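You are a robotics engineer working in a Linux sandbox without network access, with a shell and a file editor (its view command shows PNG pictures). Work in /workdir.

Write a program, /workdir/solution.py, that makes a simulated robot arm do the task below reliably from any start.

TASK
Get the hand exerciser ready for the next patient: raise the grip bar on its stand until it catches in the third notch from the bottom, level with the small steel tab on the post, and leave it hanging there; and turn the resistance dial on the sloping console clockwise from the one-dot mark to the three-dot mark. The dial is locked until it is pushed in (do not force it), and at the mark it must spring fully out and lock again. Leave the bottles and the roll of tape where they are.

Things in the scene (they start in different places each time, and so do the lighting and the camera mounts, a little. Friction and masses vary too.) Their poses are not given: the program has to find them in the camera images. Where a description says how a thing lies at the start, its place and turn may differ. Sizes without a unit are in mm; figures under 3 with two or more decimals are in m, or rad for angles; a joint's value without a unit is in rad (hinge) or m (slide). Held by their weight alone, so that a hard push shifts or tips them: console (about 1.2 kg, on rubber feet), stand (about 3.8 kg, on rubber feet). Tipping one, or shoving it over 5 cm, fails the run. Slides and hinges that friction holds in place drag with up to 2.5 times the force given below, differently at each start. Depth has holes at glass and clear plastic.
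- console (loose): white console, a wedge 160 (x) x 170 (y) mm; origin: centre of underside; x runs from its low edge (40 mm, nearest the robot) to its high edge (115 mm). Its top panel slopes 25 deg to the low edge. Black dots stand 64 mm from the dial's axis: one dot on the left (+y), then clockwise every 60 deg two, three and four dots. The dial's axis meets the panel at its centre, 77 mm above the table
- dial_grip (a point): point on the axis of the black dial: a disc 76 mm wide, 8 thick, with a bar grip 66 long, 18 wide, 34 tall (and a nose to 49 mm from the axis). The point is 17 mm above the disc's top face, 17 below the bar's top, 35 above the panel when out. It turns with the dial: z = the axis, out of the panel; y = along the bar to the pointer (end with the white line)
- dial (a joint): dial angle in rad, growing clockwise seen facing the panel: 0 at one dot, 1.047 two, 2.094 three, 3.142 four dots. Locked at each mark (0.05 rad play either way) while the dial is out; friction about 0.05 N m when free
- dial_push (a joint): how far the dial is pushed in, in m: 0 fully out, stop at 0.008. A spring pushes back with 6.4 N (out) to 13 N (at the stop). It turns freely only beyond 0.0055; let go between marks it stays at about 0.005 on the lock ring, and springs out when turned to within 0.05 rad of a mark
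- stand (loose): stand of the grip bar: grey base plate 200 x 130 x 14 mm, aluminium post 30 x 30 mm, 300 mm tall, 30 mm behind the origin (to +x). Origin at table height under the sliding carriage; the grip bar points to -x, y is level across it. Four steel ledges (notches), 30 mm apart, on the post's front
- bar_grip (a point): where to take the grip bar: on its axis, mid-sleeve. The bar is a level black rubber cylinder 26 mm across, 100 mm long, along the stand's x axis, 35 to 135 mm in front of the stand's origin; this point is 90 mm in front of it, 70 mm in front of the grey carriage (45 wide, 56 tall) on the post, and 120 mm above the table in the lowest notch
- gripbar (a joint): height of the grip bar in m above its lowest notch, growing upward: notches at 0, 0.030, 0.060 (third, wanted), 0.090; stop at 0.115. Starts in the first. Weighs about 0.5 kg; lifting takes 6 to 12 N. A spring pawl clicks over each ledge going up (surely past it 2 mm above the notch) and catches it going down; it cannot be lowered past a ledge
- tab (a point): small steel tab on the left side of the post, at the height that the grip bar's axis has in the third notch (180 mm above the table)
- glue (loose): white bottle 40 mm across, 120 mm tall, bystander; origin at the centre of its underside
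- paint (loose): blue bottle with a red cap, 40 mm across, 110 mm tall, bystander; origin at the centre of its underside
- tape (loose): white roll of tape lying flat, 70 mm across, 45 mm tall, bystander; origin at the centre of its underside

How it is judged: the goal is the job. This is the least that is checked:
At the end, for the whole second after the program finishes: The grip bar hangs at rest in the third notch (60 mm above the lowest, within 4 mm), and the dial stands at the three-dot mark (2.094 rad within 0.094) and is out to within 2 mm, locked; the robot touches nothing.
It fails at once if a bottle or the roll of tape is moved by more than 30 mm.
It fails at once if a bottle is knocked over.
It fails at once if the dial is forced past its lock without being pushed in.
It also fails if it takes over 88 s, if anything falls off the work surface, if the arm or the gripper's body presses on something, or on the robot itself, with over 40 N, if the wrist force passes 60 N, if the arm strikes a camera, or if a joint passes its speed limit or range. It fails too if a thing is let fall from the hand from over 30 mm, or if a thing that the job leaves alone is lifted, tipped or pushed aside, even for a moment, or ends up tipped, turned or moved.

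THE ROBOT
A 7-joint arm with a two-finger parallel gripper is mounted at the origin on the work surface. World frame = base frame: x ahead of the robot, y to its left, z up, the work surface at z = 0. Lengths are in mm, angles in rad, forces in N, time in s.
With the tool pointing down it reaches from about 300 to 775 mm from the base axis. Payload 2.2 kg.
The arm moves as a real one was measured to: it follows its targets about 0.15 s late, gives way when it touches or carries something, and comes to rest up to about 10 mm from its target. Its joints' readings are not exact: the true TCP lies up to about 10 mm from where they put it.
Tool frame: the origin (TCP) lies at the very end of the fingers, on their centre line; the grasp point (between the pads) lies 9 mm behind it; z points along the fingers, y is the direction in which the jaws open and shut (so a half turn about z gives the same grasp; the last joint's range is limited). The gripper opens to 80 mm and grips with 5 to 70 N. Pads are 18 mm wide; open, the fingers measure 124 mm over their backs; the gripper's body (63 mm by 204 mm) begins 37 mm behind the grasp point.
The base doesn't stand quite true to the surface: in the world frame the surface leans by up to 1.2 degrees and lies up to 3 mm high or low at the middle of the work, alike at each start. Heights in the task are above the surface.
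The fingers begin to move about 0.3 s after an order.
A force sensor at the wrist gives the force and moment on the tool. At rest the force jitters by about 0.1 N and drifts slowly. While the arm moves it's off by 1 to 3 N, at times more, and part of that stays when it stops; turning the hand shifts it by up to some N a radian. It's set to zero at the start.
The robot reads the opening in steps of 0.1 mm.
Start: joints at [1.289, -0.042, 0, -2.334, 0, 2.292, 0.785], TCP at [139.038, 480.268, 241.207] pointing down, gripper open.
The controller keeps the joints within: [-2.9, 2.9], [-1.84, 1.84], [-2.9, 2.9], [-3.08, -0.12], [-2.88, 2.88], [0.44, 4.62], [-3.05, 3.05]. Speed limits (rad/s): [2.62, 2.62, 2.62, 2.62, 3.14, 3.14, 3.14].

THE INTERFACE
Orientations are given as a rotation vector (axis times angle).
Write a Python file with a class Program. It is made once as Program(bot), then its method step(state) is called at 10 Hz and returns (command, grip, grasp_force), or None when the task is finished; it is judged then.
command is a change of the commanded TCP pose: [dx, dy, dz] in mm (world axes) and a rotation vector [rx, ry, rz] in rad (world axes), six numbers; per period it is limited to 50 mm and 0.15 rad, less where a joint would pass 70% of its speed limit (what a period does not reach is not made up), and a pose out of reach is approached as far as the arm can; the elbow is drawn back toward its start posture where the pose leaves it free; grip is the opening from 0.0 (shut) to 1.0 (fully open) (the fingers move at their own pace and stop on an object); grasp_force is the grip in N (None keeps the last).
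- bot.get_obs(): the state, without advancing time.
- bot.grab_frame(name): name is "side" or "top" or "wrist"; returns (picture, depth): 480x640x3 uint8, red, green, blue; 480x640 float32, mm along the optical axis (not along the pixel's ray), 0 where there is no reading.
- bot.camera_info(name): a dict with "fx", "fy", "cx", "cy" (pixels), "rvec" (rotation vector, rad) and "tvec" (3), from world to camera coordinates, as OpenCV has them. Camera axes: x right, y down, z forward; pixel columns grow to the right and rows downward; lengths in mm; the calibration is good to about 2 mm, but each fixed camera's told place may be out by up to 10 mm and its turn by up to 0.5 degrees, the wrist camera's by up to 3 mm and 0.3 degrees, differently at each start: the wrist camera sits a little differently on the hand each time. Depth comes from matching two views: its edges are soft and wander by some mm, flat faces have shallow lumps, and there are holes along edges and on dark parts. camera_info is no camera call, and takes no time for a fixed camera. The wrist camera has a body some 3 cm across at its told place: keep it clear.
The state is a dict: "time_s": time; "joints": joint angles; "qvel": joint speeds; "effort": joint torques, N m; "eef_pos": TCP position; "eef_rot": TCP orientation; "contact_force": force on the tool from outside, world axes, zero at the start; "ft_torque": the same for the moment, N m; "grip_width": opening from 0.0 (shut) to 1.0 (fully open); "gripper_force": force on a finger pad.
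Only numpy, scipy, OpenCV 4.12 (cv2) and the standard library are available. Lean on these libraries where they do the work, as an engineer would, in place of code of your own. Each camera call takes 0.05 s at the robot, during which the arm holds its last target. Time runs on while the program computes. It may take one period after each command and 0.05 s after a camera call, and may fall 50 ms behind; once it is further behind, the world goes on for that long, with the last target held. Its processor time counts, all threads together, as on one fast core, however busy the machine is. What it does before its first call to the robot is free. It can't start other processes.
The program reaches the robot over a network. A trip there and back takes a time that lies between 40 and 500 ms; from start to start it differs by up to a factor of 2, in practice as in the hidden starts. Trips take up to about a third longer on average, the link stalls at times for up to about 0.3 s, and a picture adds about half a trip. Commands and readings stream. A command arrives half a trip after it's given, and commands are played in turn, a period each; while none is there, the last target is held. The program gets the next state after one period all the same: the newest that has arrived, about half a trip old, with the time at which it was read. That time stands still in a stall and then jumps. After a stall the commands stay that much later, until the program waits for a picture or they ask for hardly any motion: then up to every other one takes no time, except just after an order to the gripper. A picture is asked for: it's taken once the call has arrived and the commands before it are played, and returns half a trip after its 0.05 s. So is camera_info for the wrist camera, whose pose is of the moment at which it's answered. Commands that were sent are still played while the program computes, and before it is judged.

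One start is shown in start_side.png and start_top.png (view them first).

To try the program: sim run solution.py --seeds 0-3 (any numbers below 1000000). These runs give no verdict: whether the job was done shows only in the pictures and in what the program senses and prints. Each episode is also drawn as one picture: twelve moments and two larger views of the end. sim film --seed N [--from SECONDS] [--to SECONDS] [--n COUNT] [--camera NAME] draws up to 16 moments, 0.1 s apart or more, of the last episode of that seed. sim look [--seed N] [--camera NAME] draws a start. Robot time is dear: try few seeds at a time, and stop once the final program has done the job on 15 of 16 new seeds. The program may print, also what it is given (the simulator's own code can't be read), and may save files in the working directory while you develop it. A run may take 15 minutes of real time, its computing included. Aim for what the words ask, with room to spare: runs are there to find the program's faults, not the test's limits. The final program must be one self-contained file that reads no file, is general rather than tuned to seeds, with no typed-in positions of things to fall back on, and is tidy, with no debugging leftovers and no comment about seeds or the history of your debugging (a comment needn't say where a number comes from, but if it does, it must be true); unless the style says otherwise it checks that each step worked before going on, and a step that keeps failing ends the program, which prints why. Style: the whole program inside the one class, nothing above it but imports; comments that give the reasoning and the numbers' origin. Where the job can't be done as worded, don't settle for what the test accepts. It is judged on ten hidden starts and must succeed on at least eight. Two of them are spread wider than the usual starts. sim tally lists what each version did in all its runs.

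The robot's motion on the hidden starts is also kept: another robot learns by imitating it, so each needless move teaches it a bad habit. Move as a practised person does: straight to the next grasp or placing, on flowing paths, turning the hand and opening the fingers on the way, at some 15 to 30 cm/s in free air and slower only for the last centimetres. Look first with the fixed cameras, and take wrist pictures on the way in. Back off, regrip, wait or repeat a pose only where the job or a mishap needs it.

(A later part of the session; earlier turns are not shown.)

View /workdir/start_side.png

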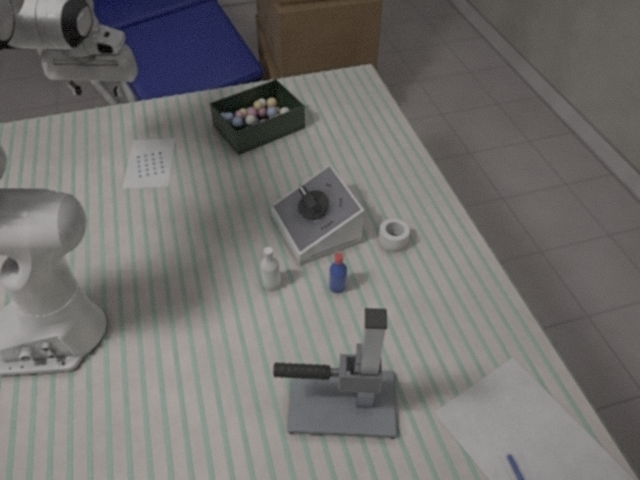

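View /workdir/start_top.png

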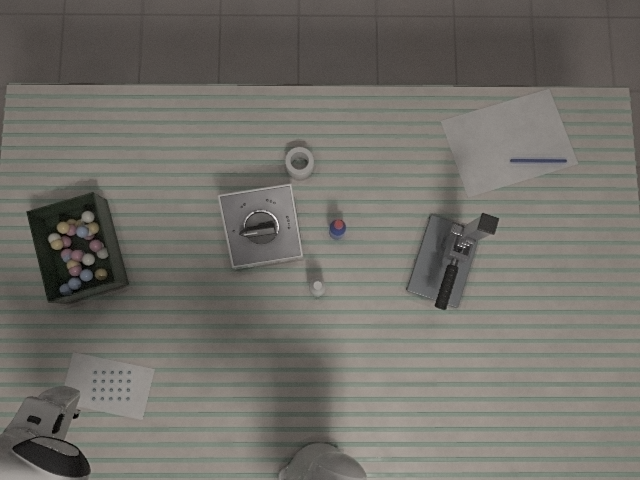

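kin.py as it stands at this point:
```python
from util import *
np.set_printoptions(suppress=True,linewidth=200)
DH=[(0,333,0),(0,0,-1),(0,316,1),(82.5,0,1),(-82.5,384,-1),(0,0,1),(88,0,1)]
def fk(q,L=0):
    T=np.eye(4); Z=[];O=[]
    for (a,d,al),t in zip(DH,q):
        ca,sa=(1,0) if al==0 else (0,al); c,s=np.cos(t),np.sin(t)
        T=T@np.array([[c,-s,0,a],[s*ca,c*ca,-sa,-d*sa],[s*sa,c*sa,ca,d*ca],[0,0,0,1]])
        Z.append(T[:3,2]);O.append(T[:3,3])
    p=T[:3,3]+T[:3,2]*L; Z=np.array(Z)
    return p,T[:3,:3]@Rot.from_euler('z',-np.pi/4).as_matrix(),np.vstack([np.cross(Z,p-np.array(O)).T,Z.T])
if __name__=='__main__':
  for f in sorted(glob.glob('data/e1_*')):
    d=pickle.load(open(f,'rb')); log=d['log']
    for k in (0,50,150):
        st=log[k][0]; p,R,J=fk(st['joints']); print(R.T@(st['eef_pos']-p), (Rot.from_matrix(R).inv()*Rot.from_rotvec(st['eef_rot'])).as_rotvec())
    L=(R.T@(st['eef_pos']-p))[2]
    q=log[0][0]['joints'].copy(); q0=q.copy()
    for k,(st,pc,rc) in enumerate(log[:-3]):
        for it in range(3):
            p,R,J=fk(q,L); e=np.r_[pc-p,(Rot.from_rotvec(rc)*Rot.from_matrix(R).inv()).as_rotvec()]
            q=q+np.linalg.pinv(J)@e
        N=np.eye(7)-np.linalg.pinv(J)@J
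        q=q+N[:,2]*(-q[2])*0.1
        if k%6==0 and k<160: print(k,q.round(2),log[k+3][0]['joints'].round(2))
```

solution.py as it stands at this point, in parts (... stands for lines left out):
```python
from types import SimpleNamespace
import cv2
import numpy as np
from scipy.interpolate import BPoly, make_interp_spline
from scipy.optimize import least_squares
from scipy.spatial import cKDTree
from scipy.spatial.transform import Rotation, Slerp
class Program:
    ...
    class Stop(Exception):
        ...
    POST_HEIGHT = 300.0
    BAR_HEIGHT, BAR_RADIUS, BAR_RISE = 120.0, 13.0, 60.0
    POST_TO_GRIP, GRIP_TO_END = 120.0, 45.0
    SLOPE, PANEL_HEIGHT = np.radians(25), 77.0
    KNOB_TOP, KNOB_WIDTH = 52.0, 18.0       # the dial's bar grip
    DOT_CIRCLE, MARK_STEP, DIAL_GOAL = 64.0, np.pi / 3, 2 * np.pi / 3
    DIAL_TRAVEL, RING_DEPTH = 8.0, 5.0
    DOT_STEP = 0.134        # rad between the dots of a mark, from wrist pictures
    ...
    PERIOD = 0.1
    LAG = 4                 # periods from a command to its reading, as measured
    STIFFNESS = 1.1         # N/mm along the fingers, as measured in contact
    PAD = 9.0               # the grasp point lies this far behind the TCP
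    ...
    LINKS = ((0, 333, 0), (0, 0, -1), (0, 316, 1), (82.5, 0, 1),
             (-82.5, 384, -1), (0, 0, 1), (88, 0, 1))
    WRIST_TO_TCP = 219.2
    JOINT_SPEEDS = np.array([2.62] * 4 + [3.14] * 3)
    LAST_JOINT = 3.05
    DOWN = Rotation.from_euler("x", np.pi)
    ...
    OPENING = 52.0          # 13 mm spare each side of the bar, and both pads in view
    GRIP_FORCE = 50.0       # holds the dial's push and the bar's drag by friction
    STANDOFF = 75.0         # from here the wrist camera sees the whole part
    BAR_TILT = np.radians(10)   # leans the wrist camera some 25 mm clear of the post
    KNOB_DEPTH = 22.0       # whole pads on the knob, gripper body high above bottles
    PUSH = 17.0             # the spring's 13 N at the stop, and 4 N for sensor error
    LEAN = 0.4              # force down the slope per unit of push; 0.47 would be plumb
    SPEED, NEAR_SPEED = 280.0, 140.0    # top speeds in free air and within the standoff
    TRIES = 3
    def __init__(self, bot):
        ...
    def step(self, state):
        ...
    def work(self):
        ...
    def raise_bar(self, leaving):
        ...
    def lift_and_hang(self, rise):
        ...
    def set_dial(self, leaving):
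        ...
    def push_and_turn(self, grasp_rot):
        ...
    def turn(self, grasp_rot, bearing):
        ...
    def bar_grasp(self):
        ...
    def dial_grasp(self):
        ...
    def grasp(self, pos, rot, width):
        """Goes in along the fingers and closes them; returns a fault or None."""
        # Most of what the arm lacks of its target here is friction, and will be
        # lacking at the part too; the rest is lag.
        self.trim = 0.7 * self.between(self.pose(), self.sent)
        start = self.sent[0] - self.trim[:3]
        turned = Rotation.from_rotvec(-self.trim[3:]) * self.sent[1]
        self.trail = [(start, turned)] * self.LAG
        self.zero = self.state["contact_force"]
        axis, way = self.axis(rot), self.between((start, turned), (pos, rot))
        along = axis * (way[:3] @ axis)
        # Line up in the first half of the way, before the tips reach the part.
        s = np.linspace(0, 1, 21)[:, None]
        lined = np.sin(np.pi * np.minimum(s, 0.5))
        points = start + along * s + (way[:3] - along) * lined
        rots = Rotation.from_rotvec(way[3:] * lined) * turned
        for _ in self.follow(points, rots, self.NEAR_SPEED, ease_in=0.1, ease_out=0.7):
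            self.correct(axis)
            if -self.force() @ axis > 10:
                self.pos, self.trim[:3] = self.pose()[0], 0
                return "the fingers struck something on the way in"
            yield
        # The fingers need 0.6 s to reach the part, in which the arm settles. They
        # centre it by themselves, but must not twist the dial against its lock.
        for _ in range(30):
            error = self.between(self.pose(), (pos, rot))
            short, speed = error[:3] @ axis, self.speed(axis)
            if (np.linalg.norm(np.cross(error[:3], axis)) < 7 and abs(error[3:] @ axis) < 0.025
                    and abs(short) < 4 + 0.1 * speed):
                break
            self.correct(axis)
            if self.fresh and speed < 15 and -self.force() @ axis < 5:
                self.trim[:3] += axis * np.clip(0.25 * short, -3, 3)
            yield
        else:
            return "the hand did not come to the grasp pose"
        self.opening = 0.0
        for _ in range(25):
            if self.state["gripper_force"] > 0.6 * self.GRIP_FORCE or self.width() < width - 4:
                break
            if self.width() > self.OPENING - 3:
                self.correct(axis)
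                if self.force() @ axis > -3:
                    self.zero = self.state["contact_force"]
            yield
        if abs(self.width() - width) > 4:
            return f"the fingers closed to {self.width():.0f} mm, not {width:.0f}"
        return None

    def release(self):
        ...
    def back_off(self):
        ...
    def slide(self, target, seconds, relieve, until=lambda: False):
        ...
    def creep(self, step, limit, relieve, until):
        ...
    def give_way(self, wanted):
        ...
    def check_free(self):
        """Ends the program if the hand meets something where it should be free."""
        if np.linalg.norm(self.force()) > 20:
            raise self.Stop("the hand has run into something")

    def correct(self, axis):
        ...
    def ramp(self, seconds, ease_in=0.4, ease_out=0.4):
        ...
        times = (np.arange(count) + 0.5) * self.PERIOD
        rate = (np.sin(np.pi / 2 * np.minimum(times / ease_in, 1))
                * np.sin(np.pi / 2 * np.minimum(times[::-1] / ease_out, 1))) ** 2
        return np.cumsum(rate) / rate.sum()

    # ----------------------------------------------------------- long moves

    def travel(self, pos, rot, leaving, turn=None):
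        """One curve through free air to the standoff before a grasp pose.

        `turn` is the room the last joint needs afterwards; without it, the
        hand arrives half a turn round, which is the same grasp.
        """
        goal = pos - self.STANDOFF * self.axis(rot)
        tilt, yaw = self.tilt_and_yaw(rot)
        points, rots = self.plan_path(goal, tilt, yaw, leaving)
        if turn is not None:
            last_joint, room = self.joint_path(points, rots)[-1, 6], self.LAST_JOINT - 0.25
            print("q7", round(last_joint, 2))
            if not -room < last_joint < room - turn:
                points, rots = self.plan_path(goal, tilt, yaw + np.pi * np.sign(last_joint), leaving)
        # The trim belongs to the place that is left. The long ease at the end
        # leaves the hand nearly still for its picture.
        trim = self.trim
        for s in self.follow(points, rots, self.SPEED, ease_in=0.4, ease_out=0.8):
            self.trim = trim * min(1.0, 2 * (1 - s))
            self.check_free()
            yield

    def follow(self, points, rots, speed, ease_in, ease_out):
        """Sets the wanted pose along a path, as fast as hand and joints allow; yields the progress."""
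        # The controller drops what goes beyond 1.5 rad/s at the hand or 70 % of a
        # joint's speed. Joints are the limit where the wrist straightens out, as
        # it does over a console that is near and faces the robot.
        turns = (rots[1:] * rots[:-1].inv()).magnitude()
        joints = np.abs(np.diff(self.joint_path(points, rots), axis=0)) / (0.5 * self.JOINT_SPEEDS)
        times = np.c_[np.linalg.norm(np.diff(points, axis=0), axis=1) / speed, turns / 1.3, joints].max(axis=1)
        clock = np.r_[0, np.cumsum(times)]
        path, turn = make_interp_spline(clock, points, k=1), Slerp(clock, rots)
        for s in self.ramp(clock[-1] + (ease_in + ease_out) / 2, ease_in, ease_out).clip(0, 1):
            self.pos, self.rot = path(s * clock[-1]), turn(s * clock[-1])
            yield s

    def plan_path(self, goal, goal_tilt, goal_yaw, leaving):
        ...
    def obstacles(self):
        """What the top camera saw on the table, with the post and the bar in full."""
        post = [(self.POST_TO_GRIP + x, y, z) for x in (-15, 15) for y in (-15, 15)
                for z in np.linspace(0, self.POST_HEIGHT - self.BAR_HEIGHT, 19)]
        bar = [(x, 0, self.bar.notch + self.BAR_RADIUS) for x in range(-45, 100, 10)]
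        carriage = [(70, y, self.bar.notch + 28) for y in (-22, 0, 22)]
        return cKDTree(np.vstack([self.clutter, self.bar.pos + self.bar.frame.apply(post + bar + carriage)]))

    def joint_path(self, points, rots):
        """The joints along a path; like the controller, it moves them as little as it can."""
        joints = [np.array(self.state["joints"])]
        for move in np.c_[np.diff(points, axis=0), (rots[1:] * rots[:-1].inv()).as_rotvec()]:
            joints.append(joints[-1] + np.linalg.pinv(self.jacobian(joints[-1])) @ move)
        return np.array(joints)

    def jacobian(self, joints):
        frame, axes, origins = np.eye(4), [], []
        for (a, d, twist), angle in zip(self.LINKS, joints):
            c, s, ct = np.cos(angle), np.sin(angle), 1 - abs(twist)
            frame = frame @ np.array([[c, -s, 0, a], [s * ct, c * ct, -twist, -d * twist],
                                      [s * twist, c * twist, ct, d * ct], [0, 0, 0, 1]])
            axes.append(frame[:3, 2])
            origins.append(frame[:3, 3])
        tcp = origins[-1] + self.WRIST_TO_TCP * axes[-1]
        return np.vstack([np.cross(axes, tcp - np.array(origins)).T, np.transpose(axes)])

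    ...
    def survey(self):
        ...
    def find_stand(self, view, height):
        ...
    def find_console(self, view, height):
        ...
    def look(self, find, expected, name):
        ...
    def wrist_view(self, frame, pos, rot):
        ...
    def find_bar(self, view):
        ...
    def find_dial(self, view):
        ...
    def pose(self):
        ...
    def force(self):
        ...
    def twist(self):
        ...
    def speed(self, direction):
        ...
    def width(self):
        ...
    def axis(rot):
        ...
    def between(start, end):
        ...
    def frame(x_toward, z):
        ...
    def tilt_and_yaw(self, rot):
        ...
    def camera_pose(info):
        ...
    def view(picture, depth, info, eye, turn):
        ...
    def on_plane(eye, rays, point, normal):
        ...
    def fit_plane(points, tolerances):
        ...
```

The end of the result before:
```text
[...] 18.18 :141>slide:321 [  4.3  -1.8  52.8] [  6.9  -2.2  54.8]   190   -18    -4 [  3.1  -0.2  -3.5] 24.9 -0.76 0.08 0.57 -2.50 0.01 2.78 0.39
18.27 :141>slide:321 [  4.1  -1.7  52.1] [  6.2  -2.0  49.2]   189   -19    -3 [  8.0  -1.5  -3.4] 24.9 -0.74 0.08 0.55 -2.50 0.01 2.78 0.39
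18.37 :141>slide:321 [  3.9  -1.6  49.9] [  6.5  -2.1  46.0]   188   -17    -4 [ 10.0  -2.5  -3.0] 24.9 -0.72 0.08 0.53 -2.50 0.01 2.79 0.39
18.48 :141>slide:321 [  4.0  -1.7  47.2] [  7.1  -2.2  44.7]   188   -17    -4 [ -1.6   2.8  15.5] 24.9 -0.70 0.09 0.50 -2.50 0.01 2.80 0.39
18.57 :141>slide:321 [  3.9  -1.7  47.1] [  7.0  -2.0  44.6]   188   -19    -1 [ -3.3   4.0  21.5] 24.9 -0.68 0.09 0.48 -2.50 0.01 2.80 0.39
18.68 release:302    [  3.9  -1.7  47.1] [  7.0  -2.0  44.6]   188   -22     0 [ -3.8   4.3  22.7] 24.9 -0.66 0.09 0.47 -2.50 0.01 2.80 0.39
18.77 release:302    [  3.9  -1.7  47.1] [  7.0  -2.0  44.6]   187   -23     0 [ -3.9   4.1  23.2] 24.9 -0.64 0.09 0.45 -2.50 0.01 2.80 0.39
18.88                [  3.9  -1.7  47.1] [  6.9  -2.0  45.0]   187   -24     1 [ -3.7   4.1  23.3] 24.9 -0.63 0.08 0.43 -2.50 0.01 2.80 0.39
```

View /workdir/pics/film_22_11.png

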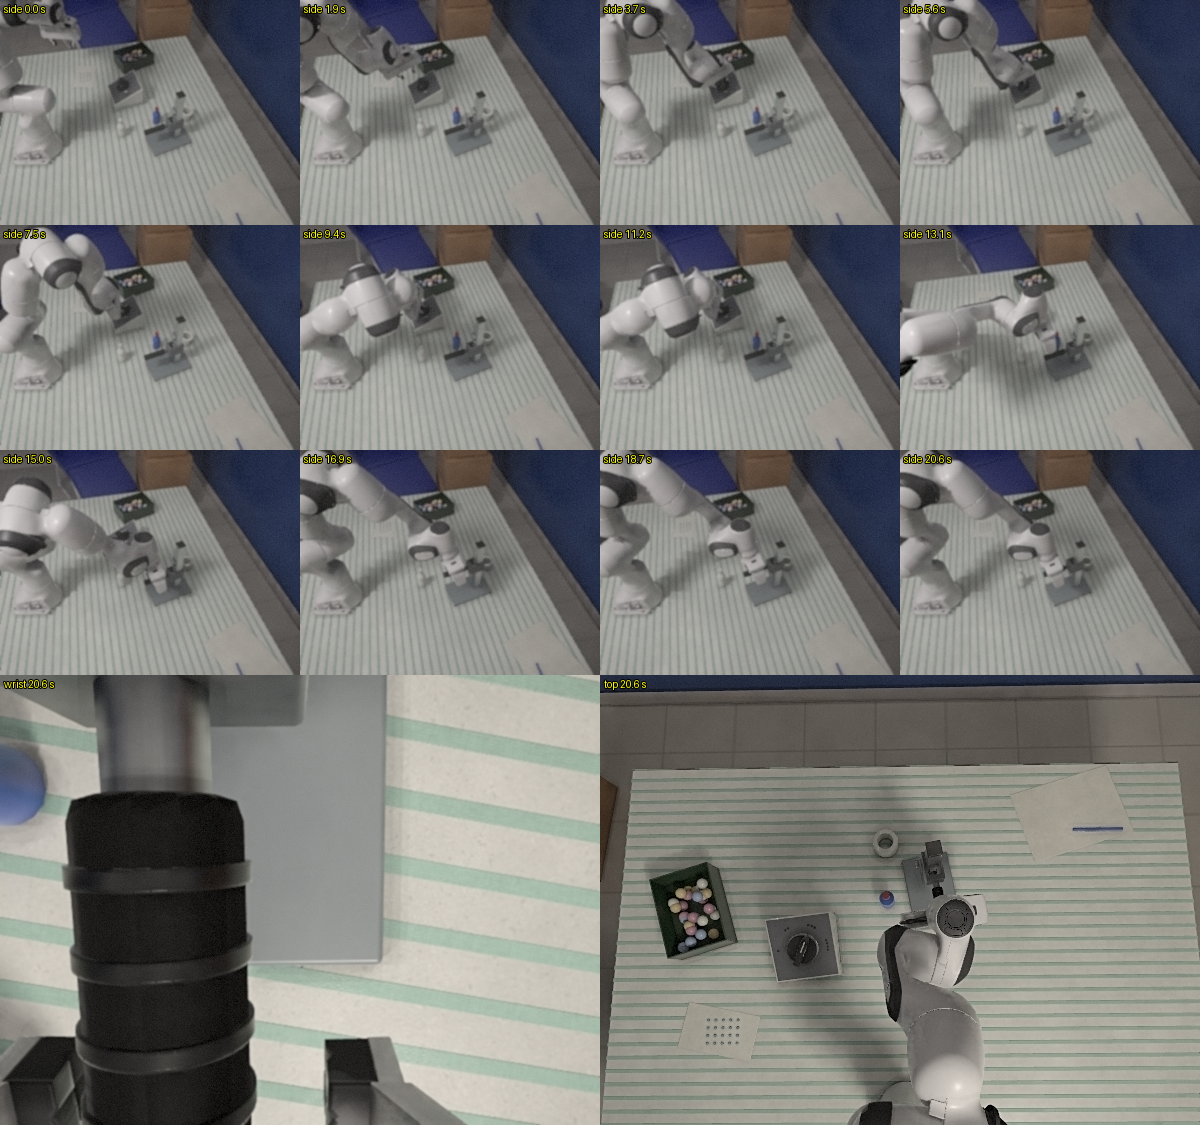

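```bash
cd /workdir; cat > fitik.py <<'E'
from kin import *
import sys
np.set_printoptions(precision=2)
L=219.2
runs=[]
for f in sorted(glob.glob('data/r_*')):
    if '0819355' in f or '5024927' in f: continue
    log=pickle.load(open(f,'rb'))['log']
    P=np.array([l['pos']+l['trim'][:3] for l in log]); R=Rot.from_rotvec([l['trim'][3:] for l in log])*Rot.from_rotvec([l['rot'] for l in log])
    P=np.vstack([log[0]['st']['eef_pos'],P]); R=Rot.concatenate([Rot.from_rotvec(log[0]['st']['eef_rot']),R])
    M=np.c_[np.diff(P,axis=0),(R[1:]*R[:-1].inv()).as_rotvec()]
    runs.append((M,np.array([l['st']['joints'] for l in log]),[l['w'] for l in log]))
q0=runs[0][1][0]
def sim(M,w,k,cap,sub=2):
    q=q0.copy(); Q=[]
    for m in M:
        for _ in range(sub):
            J=fk(q,L)[2]; Pi=np.linalg.pinv(J); d=(np.eye(7)-Pi@J)@(w*(q0-q))*k
            q=q+(Pi@m+d*min(1,cap/max(1e-9,np.abs(d).max())))/sub
        Q.append(q)
    return np.array(Q)
for name,w in dict(none=[0]*7,q3=[0,0,1,0,0,0,0],q35=[0,0,1,0,1,0,0],q3h5=[0,0,1,0,.5,0,0],q26=[0,1,1,1,1,1,0],q235=[0,1,1,0,1,0,0]).items():
  for k,cap in ((.05,.025),(.1,.025),(.3,.025)):
    E=[]
    for M,Q,W in runs:
        S=sim(M,np.array(w),k,cap); i=[j for j,x in enumerate(W) if 'push_and' in x]
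        E.append([np.abs(S[:-3]-Q[3:])[:,[2,6]].mean(),S[i[0]-1,6]-Q[i[0],6],S[i[-1]-2,6]-Q[i[-1],6]])
    E=np.array(E); print(name,k,cap,'%.3f'%E[:,0].mean(),E[:,1],E[:,2])
    if name=='none': break
E
OMP_NUM_THREADS=1 python3 fitik.py
```

```text
none 0.05 0.025 0.380 [-0.09 -0.09 -0.27 -0.04 -0.27 -0.09 -0.54  1.32 -0.54 -0.12] [-0.47 -0.29 -0.25 -0.   -0.14 -0.29 -0.47  0.71 -0.53 -0.38]
q3 0.05 0.025 0.163 [ 0.07  0.06 -0.15  0.07 -0.2   0.04 -0.24  1.01 -0.24  0.06] [ 0.25  0.04 -0.15  0.56 -0.07  0.05 -0.39 -0.16 -0.47  0.08]
q3 0.1 0.025 0.168 [ 0.14  0.15 -0.12  0.12 -0.17  0.12 -0.14 -0.27 -0.15  0.15] [ 0.39  0.32 -0.12  0.81 -0.06  0.29 -0.37 -1.24 -0.45  0.35]
q3 0.3 0.025 0.222 [ 0.22  0.25 -0.11  0.16 -0.14  0.21 -0.07 -0.36 -0.07  0.24] [ 0.42  0.61 -0.09  0.89 -0.03  0.55 -0.33 -1.48 -0.44  0.49]
q35 0.05 0.025 0.122 [-0.05 -0.05 -0.05 -0.05 -0.14 -0.07  0.    0.99  0.   -0.03] [-0.13 -0.08  0.03 -0.1   0.1  -0.07 -0.   -0.17 -0.01 -0.1 ]
q35 0.1 0.025 0.074 [-0.05 -0.05  0.08 -0.09  0.01 -0.08  0.19 -0.21  0.19 -0.01] [-0.03  0.03  0.19 -0.06  0.39  0.05  0.24 -0.02  0.25  0.  ]
q35 0.3 0.025 0.119 [-0.11 -0.1   0.25 -0.21  0.16 -0.12  0.35 -0.21  0.35 -0.03] [ 0.02  0.14  0.36 -0.01  0.46  0.16  0.38 -0.    0.39  0.13]
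q3h5 0.05 0.025 0.126 [ 0.01  0.   -0.1   0.01 -0.17 -0.02 -0.11  1.   -0.11  0.01] [-0.06 -0.06 -0.07  0.07 -0.01 -0.05 -0.23 -0.18 -0.29 -0.06]
q3h5 0.1 0.025 0.057 [ 0.05  0.04 -0.03  0.03 -0.1   0.01  0.06 -0.24  0.06  0.07] [ 0.08  0.06  0.01  0.08  0.07  0.06 -0.01 -0.09 -0.02  0.08]
q3h5 0.3 0.025 0.117 [ 0.08  0.06  0.07  0.03  0.09  0.02  0.28 -0.24  0.28  0.11] [ 0.24  0.23  0.14  0.08  0.41  0.24  0.32 -0.05  0.34  0.26]
q26 0.05 0.025 0.110 [-0.01 -0.01 -0.06 -0.01 -0.16 -0.04 -0.02  0.99 -0.02  0.01] [-0.01 -0.   -0.01  0.01  0.03  0.02 -0.06  0.04 -0.07  0.  ]
q26 0.1 0.025 0.069 [ 0.01  0.01  0.03 -0.01 -0.05 -0.02  0.16 -0.19  0.16  0.04] [0.1  0.12 0.11 0.03 0.22 0.14 0.22 0.01 0.23 0.13]
q26 0.3 0.025 0.123 [ 0.   -0.01  0.16 -0.09  0.16 -0.04  0.33 -0.18  0.34  0.05] [0.17 0.24 0.25 0.1  0.46 0.25 0.37 0.03 0.38 0.25]
q235 0.05 0.025 0.108 [-0.03 -0.03 -0.05 -0.04 -0.14 -0.05  0.01  0.99  0.01 -0.  ] [-0.03 -0.01  0.03 -0.05  0.1   0.01 -0.   -0.07 -0.01 -0.01]
q235 0.1 0.025 0.075 [-0.02 -0.02  0.07 -0.07  0.01 -0.04  0.19 -0.22  0.19  0.03] [ 0.07  0.11  0.16 -0.    0.38  0.13  0.24 -0.02  0.25  0.11]
q235 0.3 0.025 0.122 [-0.05 -0.04  0.2  -0.21  0.16 -0.06  0.34 -0.22  0.34  0.03] [ 0.12  0.22  0.3   0.04  0.47  0.23  0.38 -0.01  0.39  0.22]
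```

```bash
cd /workdir; cat > edit5.py <<'E'
s=open('solution.py').read()
def rep(a,b):
    global s
    assert s.count(a)==1,a
    s=s.replace(a,b)
def sec(a,b,new):
    global s
    i=s.index(a); j=s.index(b,i); s=s[:i]+new+s[j:]
sec("        `turn` is the room","        # The trim belongs",'''        `turn` is how far the hand must turn after the grasp. If the last joint
        lacks the room, the hand arrives half a turn round, which is the same grasp.
        """
        goal = pos - self.STANDOFF * self.axis(rot)
        tilt, yaw = self.tilt_and_yaw(rot)
        points, rots = self.plan_path(goal, tilt, yaw, leaving)
        if turn:
            # The margin covers the rehearsal's error, up to 0.25 rad in recorded runs.
            extreme = self.last_joint_extreme(points, rots, turn)
            print("q7", round(extreme, 2))
            if abs(extreme) > self.LAST_JOINT - 0.35:
                other = self.plan_path(goal, tilt, yaw + np.pi * np.sign(extreme), leaving)
                print("q7 other", round(self.last_joint_extreme(*other, turn), 2))
                if abs(self.last_joint_extreme(*other, turn)) < abs(extreme):
                    points, rots = other
''')
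sec("        # The controller drops what goes","        path, turn = make",'''        clock, _ = self.rehearse(points, rots, speed, self.state["joints"])
''')
sec("    def joint_path","    def jacobian",'''    def rehearse(self, points, rots, speed, joints, dwell=0.0):
        """Earliest time and expected joints at each point of a path; `dwell` is extra time."""
        moves = np.c_[np.diff(points, axis=0), (rots[1:] * rots[:-1].inv()).as_rotvec()]
        times, path = [0.0], [np.array(joints)]
        for move in moves:
            jacobian = self.jacobian(path[-1])
            inverse = np.linalg.pinv(jacobian)
            change = inverse @ move
            # The controller drops what goes beyond 1.5 rad/s at the hand or 70 % of
            # a joint's speed. Joints are the limit where the wrist straightens out,
            # as it does over a console that is near and faces the robot.
            times.append(max(np.linalg.norm(move[:3]) / speed, np.linalg.norm(move[3:]) / 1.3,
                             np.max(np.abs(change) / (0.5 * self.JOINT_SPEEDS))) + dwell / len(moves))
            # It also draws the elbow back; weights and rate are fitted to recorded runs.
            drift = (inverse @ jacobian - np.eye(7)) @ (path[-1] * [0, 0, 1, 0, 0.5, 0, 0])
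            drift *= 0.25 / max(np.abs(drift).max(), 0.25)
            path.append(path[-1] + change + drift * times[-1])
        return np.cumsum(times), np.array(path)

    def last_joint_extreme(self, points, rots, turn):
        """The last joint's angle nearest a limit, in the approach, push and turn after a path."""
        s, axis = np.linspace(0, 1, 16), self.axis(rots[-1])
        # The target goes in by the dial's travel and the arm's give as well.
        inward = points[-1] + np.outer(s, axis) * (self.STANDOFF + self.DIAL_TRAVEL + self.PUSH / self.STIFFNESS)
        spin = lambda angle: Rotation.from_rotvec(np.outer(s, axis) * angle) * rots[-1]
        _, coming = self.rehearse(points, rots, self.SPEED, self.state["joints"], dwell=0.7)
        _, pushing = self.rehearse(inward, spin(0), self.NEAR_SPEED, coming[-1], dwell=2.0)
        _, turning = self.rehearse(np.tile(inward[-1], (len(s), 1)), spin(turn), self.NEAR_SPEED, pushing[-1], dwell=1.5)
        return max(np.r_[pushing[:, 6], turning[:, 6]], key=abs)

''')
rep("turn=None):","turn=0.0):")
rep("""        if np.linalg.norm(self.force()) > 20:
""","""        # Until the fingers are open, the part just put down may still bear on them.
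        if np.linalg.norm(self.force()) > (20 if self.width() > self.OPENING - 10 else 40):
""")
rep("""        if abs(self.width() - width) > 4:
""","""        # Friction leaves the resting arm up to 8 mm from its target. More than that
        # is motion that the controller dropped, and is struck from the books.
        gap = self.sent[0] - self.pose()[0]
        dropped = gap * (1 - 8 / max(np.linalg.norm(gap), 8))
        self.sent = self.sent[0] - dropped, self.sent[1]
        self.trim[:3] -= dropped
        if abs(self.width() - width) > 4:
""")
open('solution.py','w').write(s)
E
python3 edit5.py; cat solution.py devtail.py > dev.py; sim run dev.py --seeds 11,28,35,54,52,31; python3 summ.py 6
```

View /workdir/m.png

```text
seed 11: ran (20.62 s, 0.06 s of it while the program computed)
  peaks (forces smoothed over 0.04 s; joint_speed as a share of its limit): {'wrist_N': 28.11, 'joint_speed': 0.57}
  printed:
    path 0 0 59.0 inf 59.0
    q7 3.46
    path 0 0 59.0 inf 59.0
    q7 other -2.45
    dial 10 -0.021 -0.002 50.4 0.44
    path 0 0 43.0 43.0 55.0
    bar height 120.5
    Done: the bar hangs in the third notch and the dial is locked at three dots.
    /workdir/data/r_1799220943440077931.pkl
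seed 28: ran (20.02 s)
  peaks (forces smoothed over 0.04 s; joint_speed as a share of its limit): {'wrist_N': 26.87, 'joint_speed': 0.67}
  printed:
    path 0 0 57.0 inf 57.0
    q7 1.83
    dial 6 -0.015 -0.011 50.3 0.23
    path 140 0 40.0 40.0 55.0
    bar height 120.1
    Done: the bar hangs in the third notch and the dial is locked at three dots.
    /workdir/data/r_1799220940398827484.pkl
seed 35: ran (19.8 s)
  peaks (forces smoothed over 0.04 s; joint_speed as a share of its limit): {'wrist_N': 38.4, 'joint_speed': 0.52}
  printed:
    path 0 0 55.0 inf 55.0
    bar height 120.3
    path 0 0 28.0 28.0 57.0
    q7 -1.99
    dial 7 0.055 0.02 50.3 1.11
    Done: the bar hangs in the third notch and the dial is locked at three dots.
    /workdir/data/r_1799220940545334147.pkl
seed 54: ran (20.86 s)
  peaks (forces smoothed over 0.04 s; joint_speed as a share of its limit): {'wrist_N': 25.72, 'joint_speed': 0.65}
  printed:
    path 0 0 55.0 inf 55.0
    bar height 120.1
    path 0 0 32.0 32.0 59.0
    q7 -1.87
    dial 7 -0.009 -0.008 50.3 0.37
    Done: the bar hangs in the third notch and the dial is locked at three dots.
    /workdir/data/r_1799220941023831737.pkl
seed 52: ran (19.66 s)
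  peaks (forces smoothed over 0.04 s; joint_speed as a share of its limit): {'wrist_N': 27.94, 'joint_speed': 0.54}
  printed:
    path 0 0 55.0 inf 55.0
    bar height 119.7
    path 0 0 30.0 30.0 56.0
    q7 1.16
    dial 5 -0.026 0.018 50.2 1.15
    Done: the bar hangs in the third notch and the dial is locked at three dots.
    /workdir/data/r_1799220972075537283.pkl
seed 31: ran (20.23 s)
  peaks (forces smoothed over 0.04 s; joint_speed as a share of its limit): {'wrist_N': 27.08, 'joint_speed': 0.53}
  printed:
    path 0 0 54.0 inf 54.0
    bar height 120.0
    path 0 0 31.0 31.0 56.0
    q7 -1.82
    dial 7 0.059 -0.001 50.3 0.24
    Done: the bar hangs in the third notch and the dial is locked at three dots.
    /workdir/data/r_1799220974575916810.pkl
seed 11 drawn, picture: /workdir/pics/film_28_11.png
seed 28 drawn, picture: /workdir/pics/film_28_28.png
seed 31 drawn, picture: /workdir/pics/film_28_31.png
seed 35 drawn, picture: /workdir/pics/film_28_35.png
seed 52 drawn, picture: /workdir/pics/film_28_52.png
seed 54 drawn, picture: /workdir/pics/film_28_54.png
6 run
98827484 T 18.2 BAR pre[-1.5  2.1 -6.1] peak 72.4 end 59.8 Fz -13..3 Fxy 7.4 n23 
     DIAL pre[ 2.1  0.1 29.1] a0 -0.001 depth 8.1..8.4 end 2.4 push 11..26 side 13.0 Mz 0.08 ang 2.090 n45 q7 0.62..1.52 mu 0.24 tilt 0.041 freeF 4.5 moved(console x4,post) 1.9 1.5 1.5 1.7 0.6
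45334147 T 17.9 BAR pre[ 0.6  0.  -6.7] peak 73.1 end 60.1 Fz -13..8 Fxy 10.2 n22 
     DIAL pre[-1.6 -2.8 27.1] a0 -0.007 depth 8.4..9.0 end 3.0 push 14..37 side 9.0 Mz 0.14 ang 2.102 n50 q7 -1.69..-0.20 mu 0.48 tilt 0.060 freeF 8.5 moved(console x4,post) - - 1.7 - 0.6
23831737 T 19.0 BAR pre[ 1.   0.3 -6.8] peak 73.3 end 60.1 Fz -11..7 Fxy 8.3 n22 
     DIAL pre[ 0.6  1.2 31.1] a0 -0.005 depth 8.4..9.2 end 0.3 push 18..23 side 7.3 Mz 0.24 ang 2.089 n47 q7 -1.53..0.05 mu 0.17 tilt 0.069 freeF 10.2 moved(console x4,post) - - - - 0.0
40077931 T 18.9 BAR pre[ 1.8  1.1 -6.7] peak 72.2 end 60.0 Fz -11..5 Fxy 7.9 n22 
     DIAL pre[ 0.9  0.1 28.6] a0 -0.003 depth 8.3..8.7 end 1.6 push 13..26 side 10.2 Mz 0.06 ang 2.098 n44 q7 -2.06..0.10 mu 0.25 tilt 0.038 freeF 4.5 moved(console x4,post) 0.9 1.4 1.7 0.9 0.9
75537283 T 17.9 BAR pre[ 1.7  0.3 -7.4] peak 70.4 end 60.0 Fz -13..6 Fxy 7.9 n26 
     DIAL pre[ 3.4  1.  29.1] a0 0.003 depth 8.3..8.7 end 2.0 push 10..25 side 11.1 Mz 0.07 ang 2.083 n46 q7 -0.05..1.17 mu 0.24 tilt 0.045 freeF 10.7 moved(console x4,post) - 0.6 0.4 0.3 0.3
75916810 T 18.3 BAR pre[ 1.   0.5 -7. ] peak 70.4 end 60.0 Fz -15..7 Fxy 7.4 n22 
     DIAL pre[ 2.1 -0.2 30.3] a0 -0.011 depth 8.5..8.6 end 3.0 push 12..22 side 8.3 Mz 0.20 ang 2.079 n50 q7 -1.84..0.20 mu 0.26 tilt 0.055 freeF 8.8 moved(console x4,post) - - 0.6 - 0.6
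```

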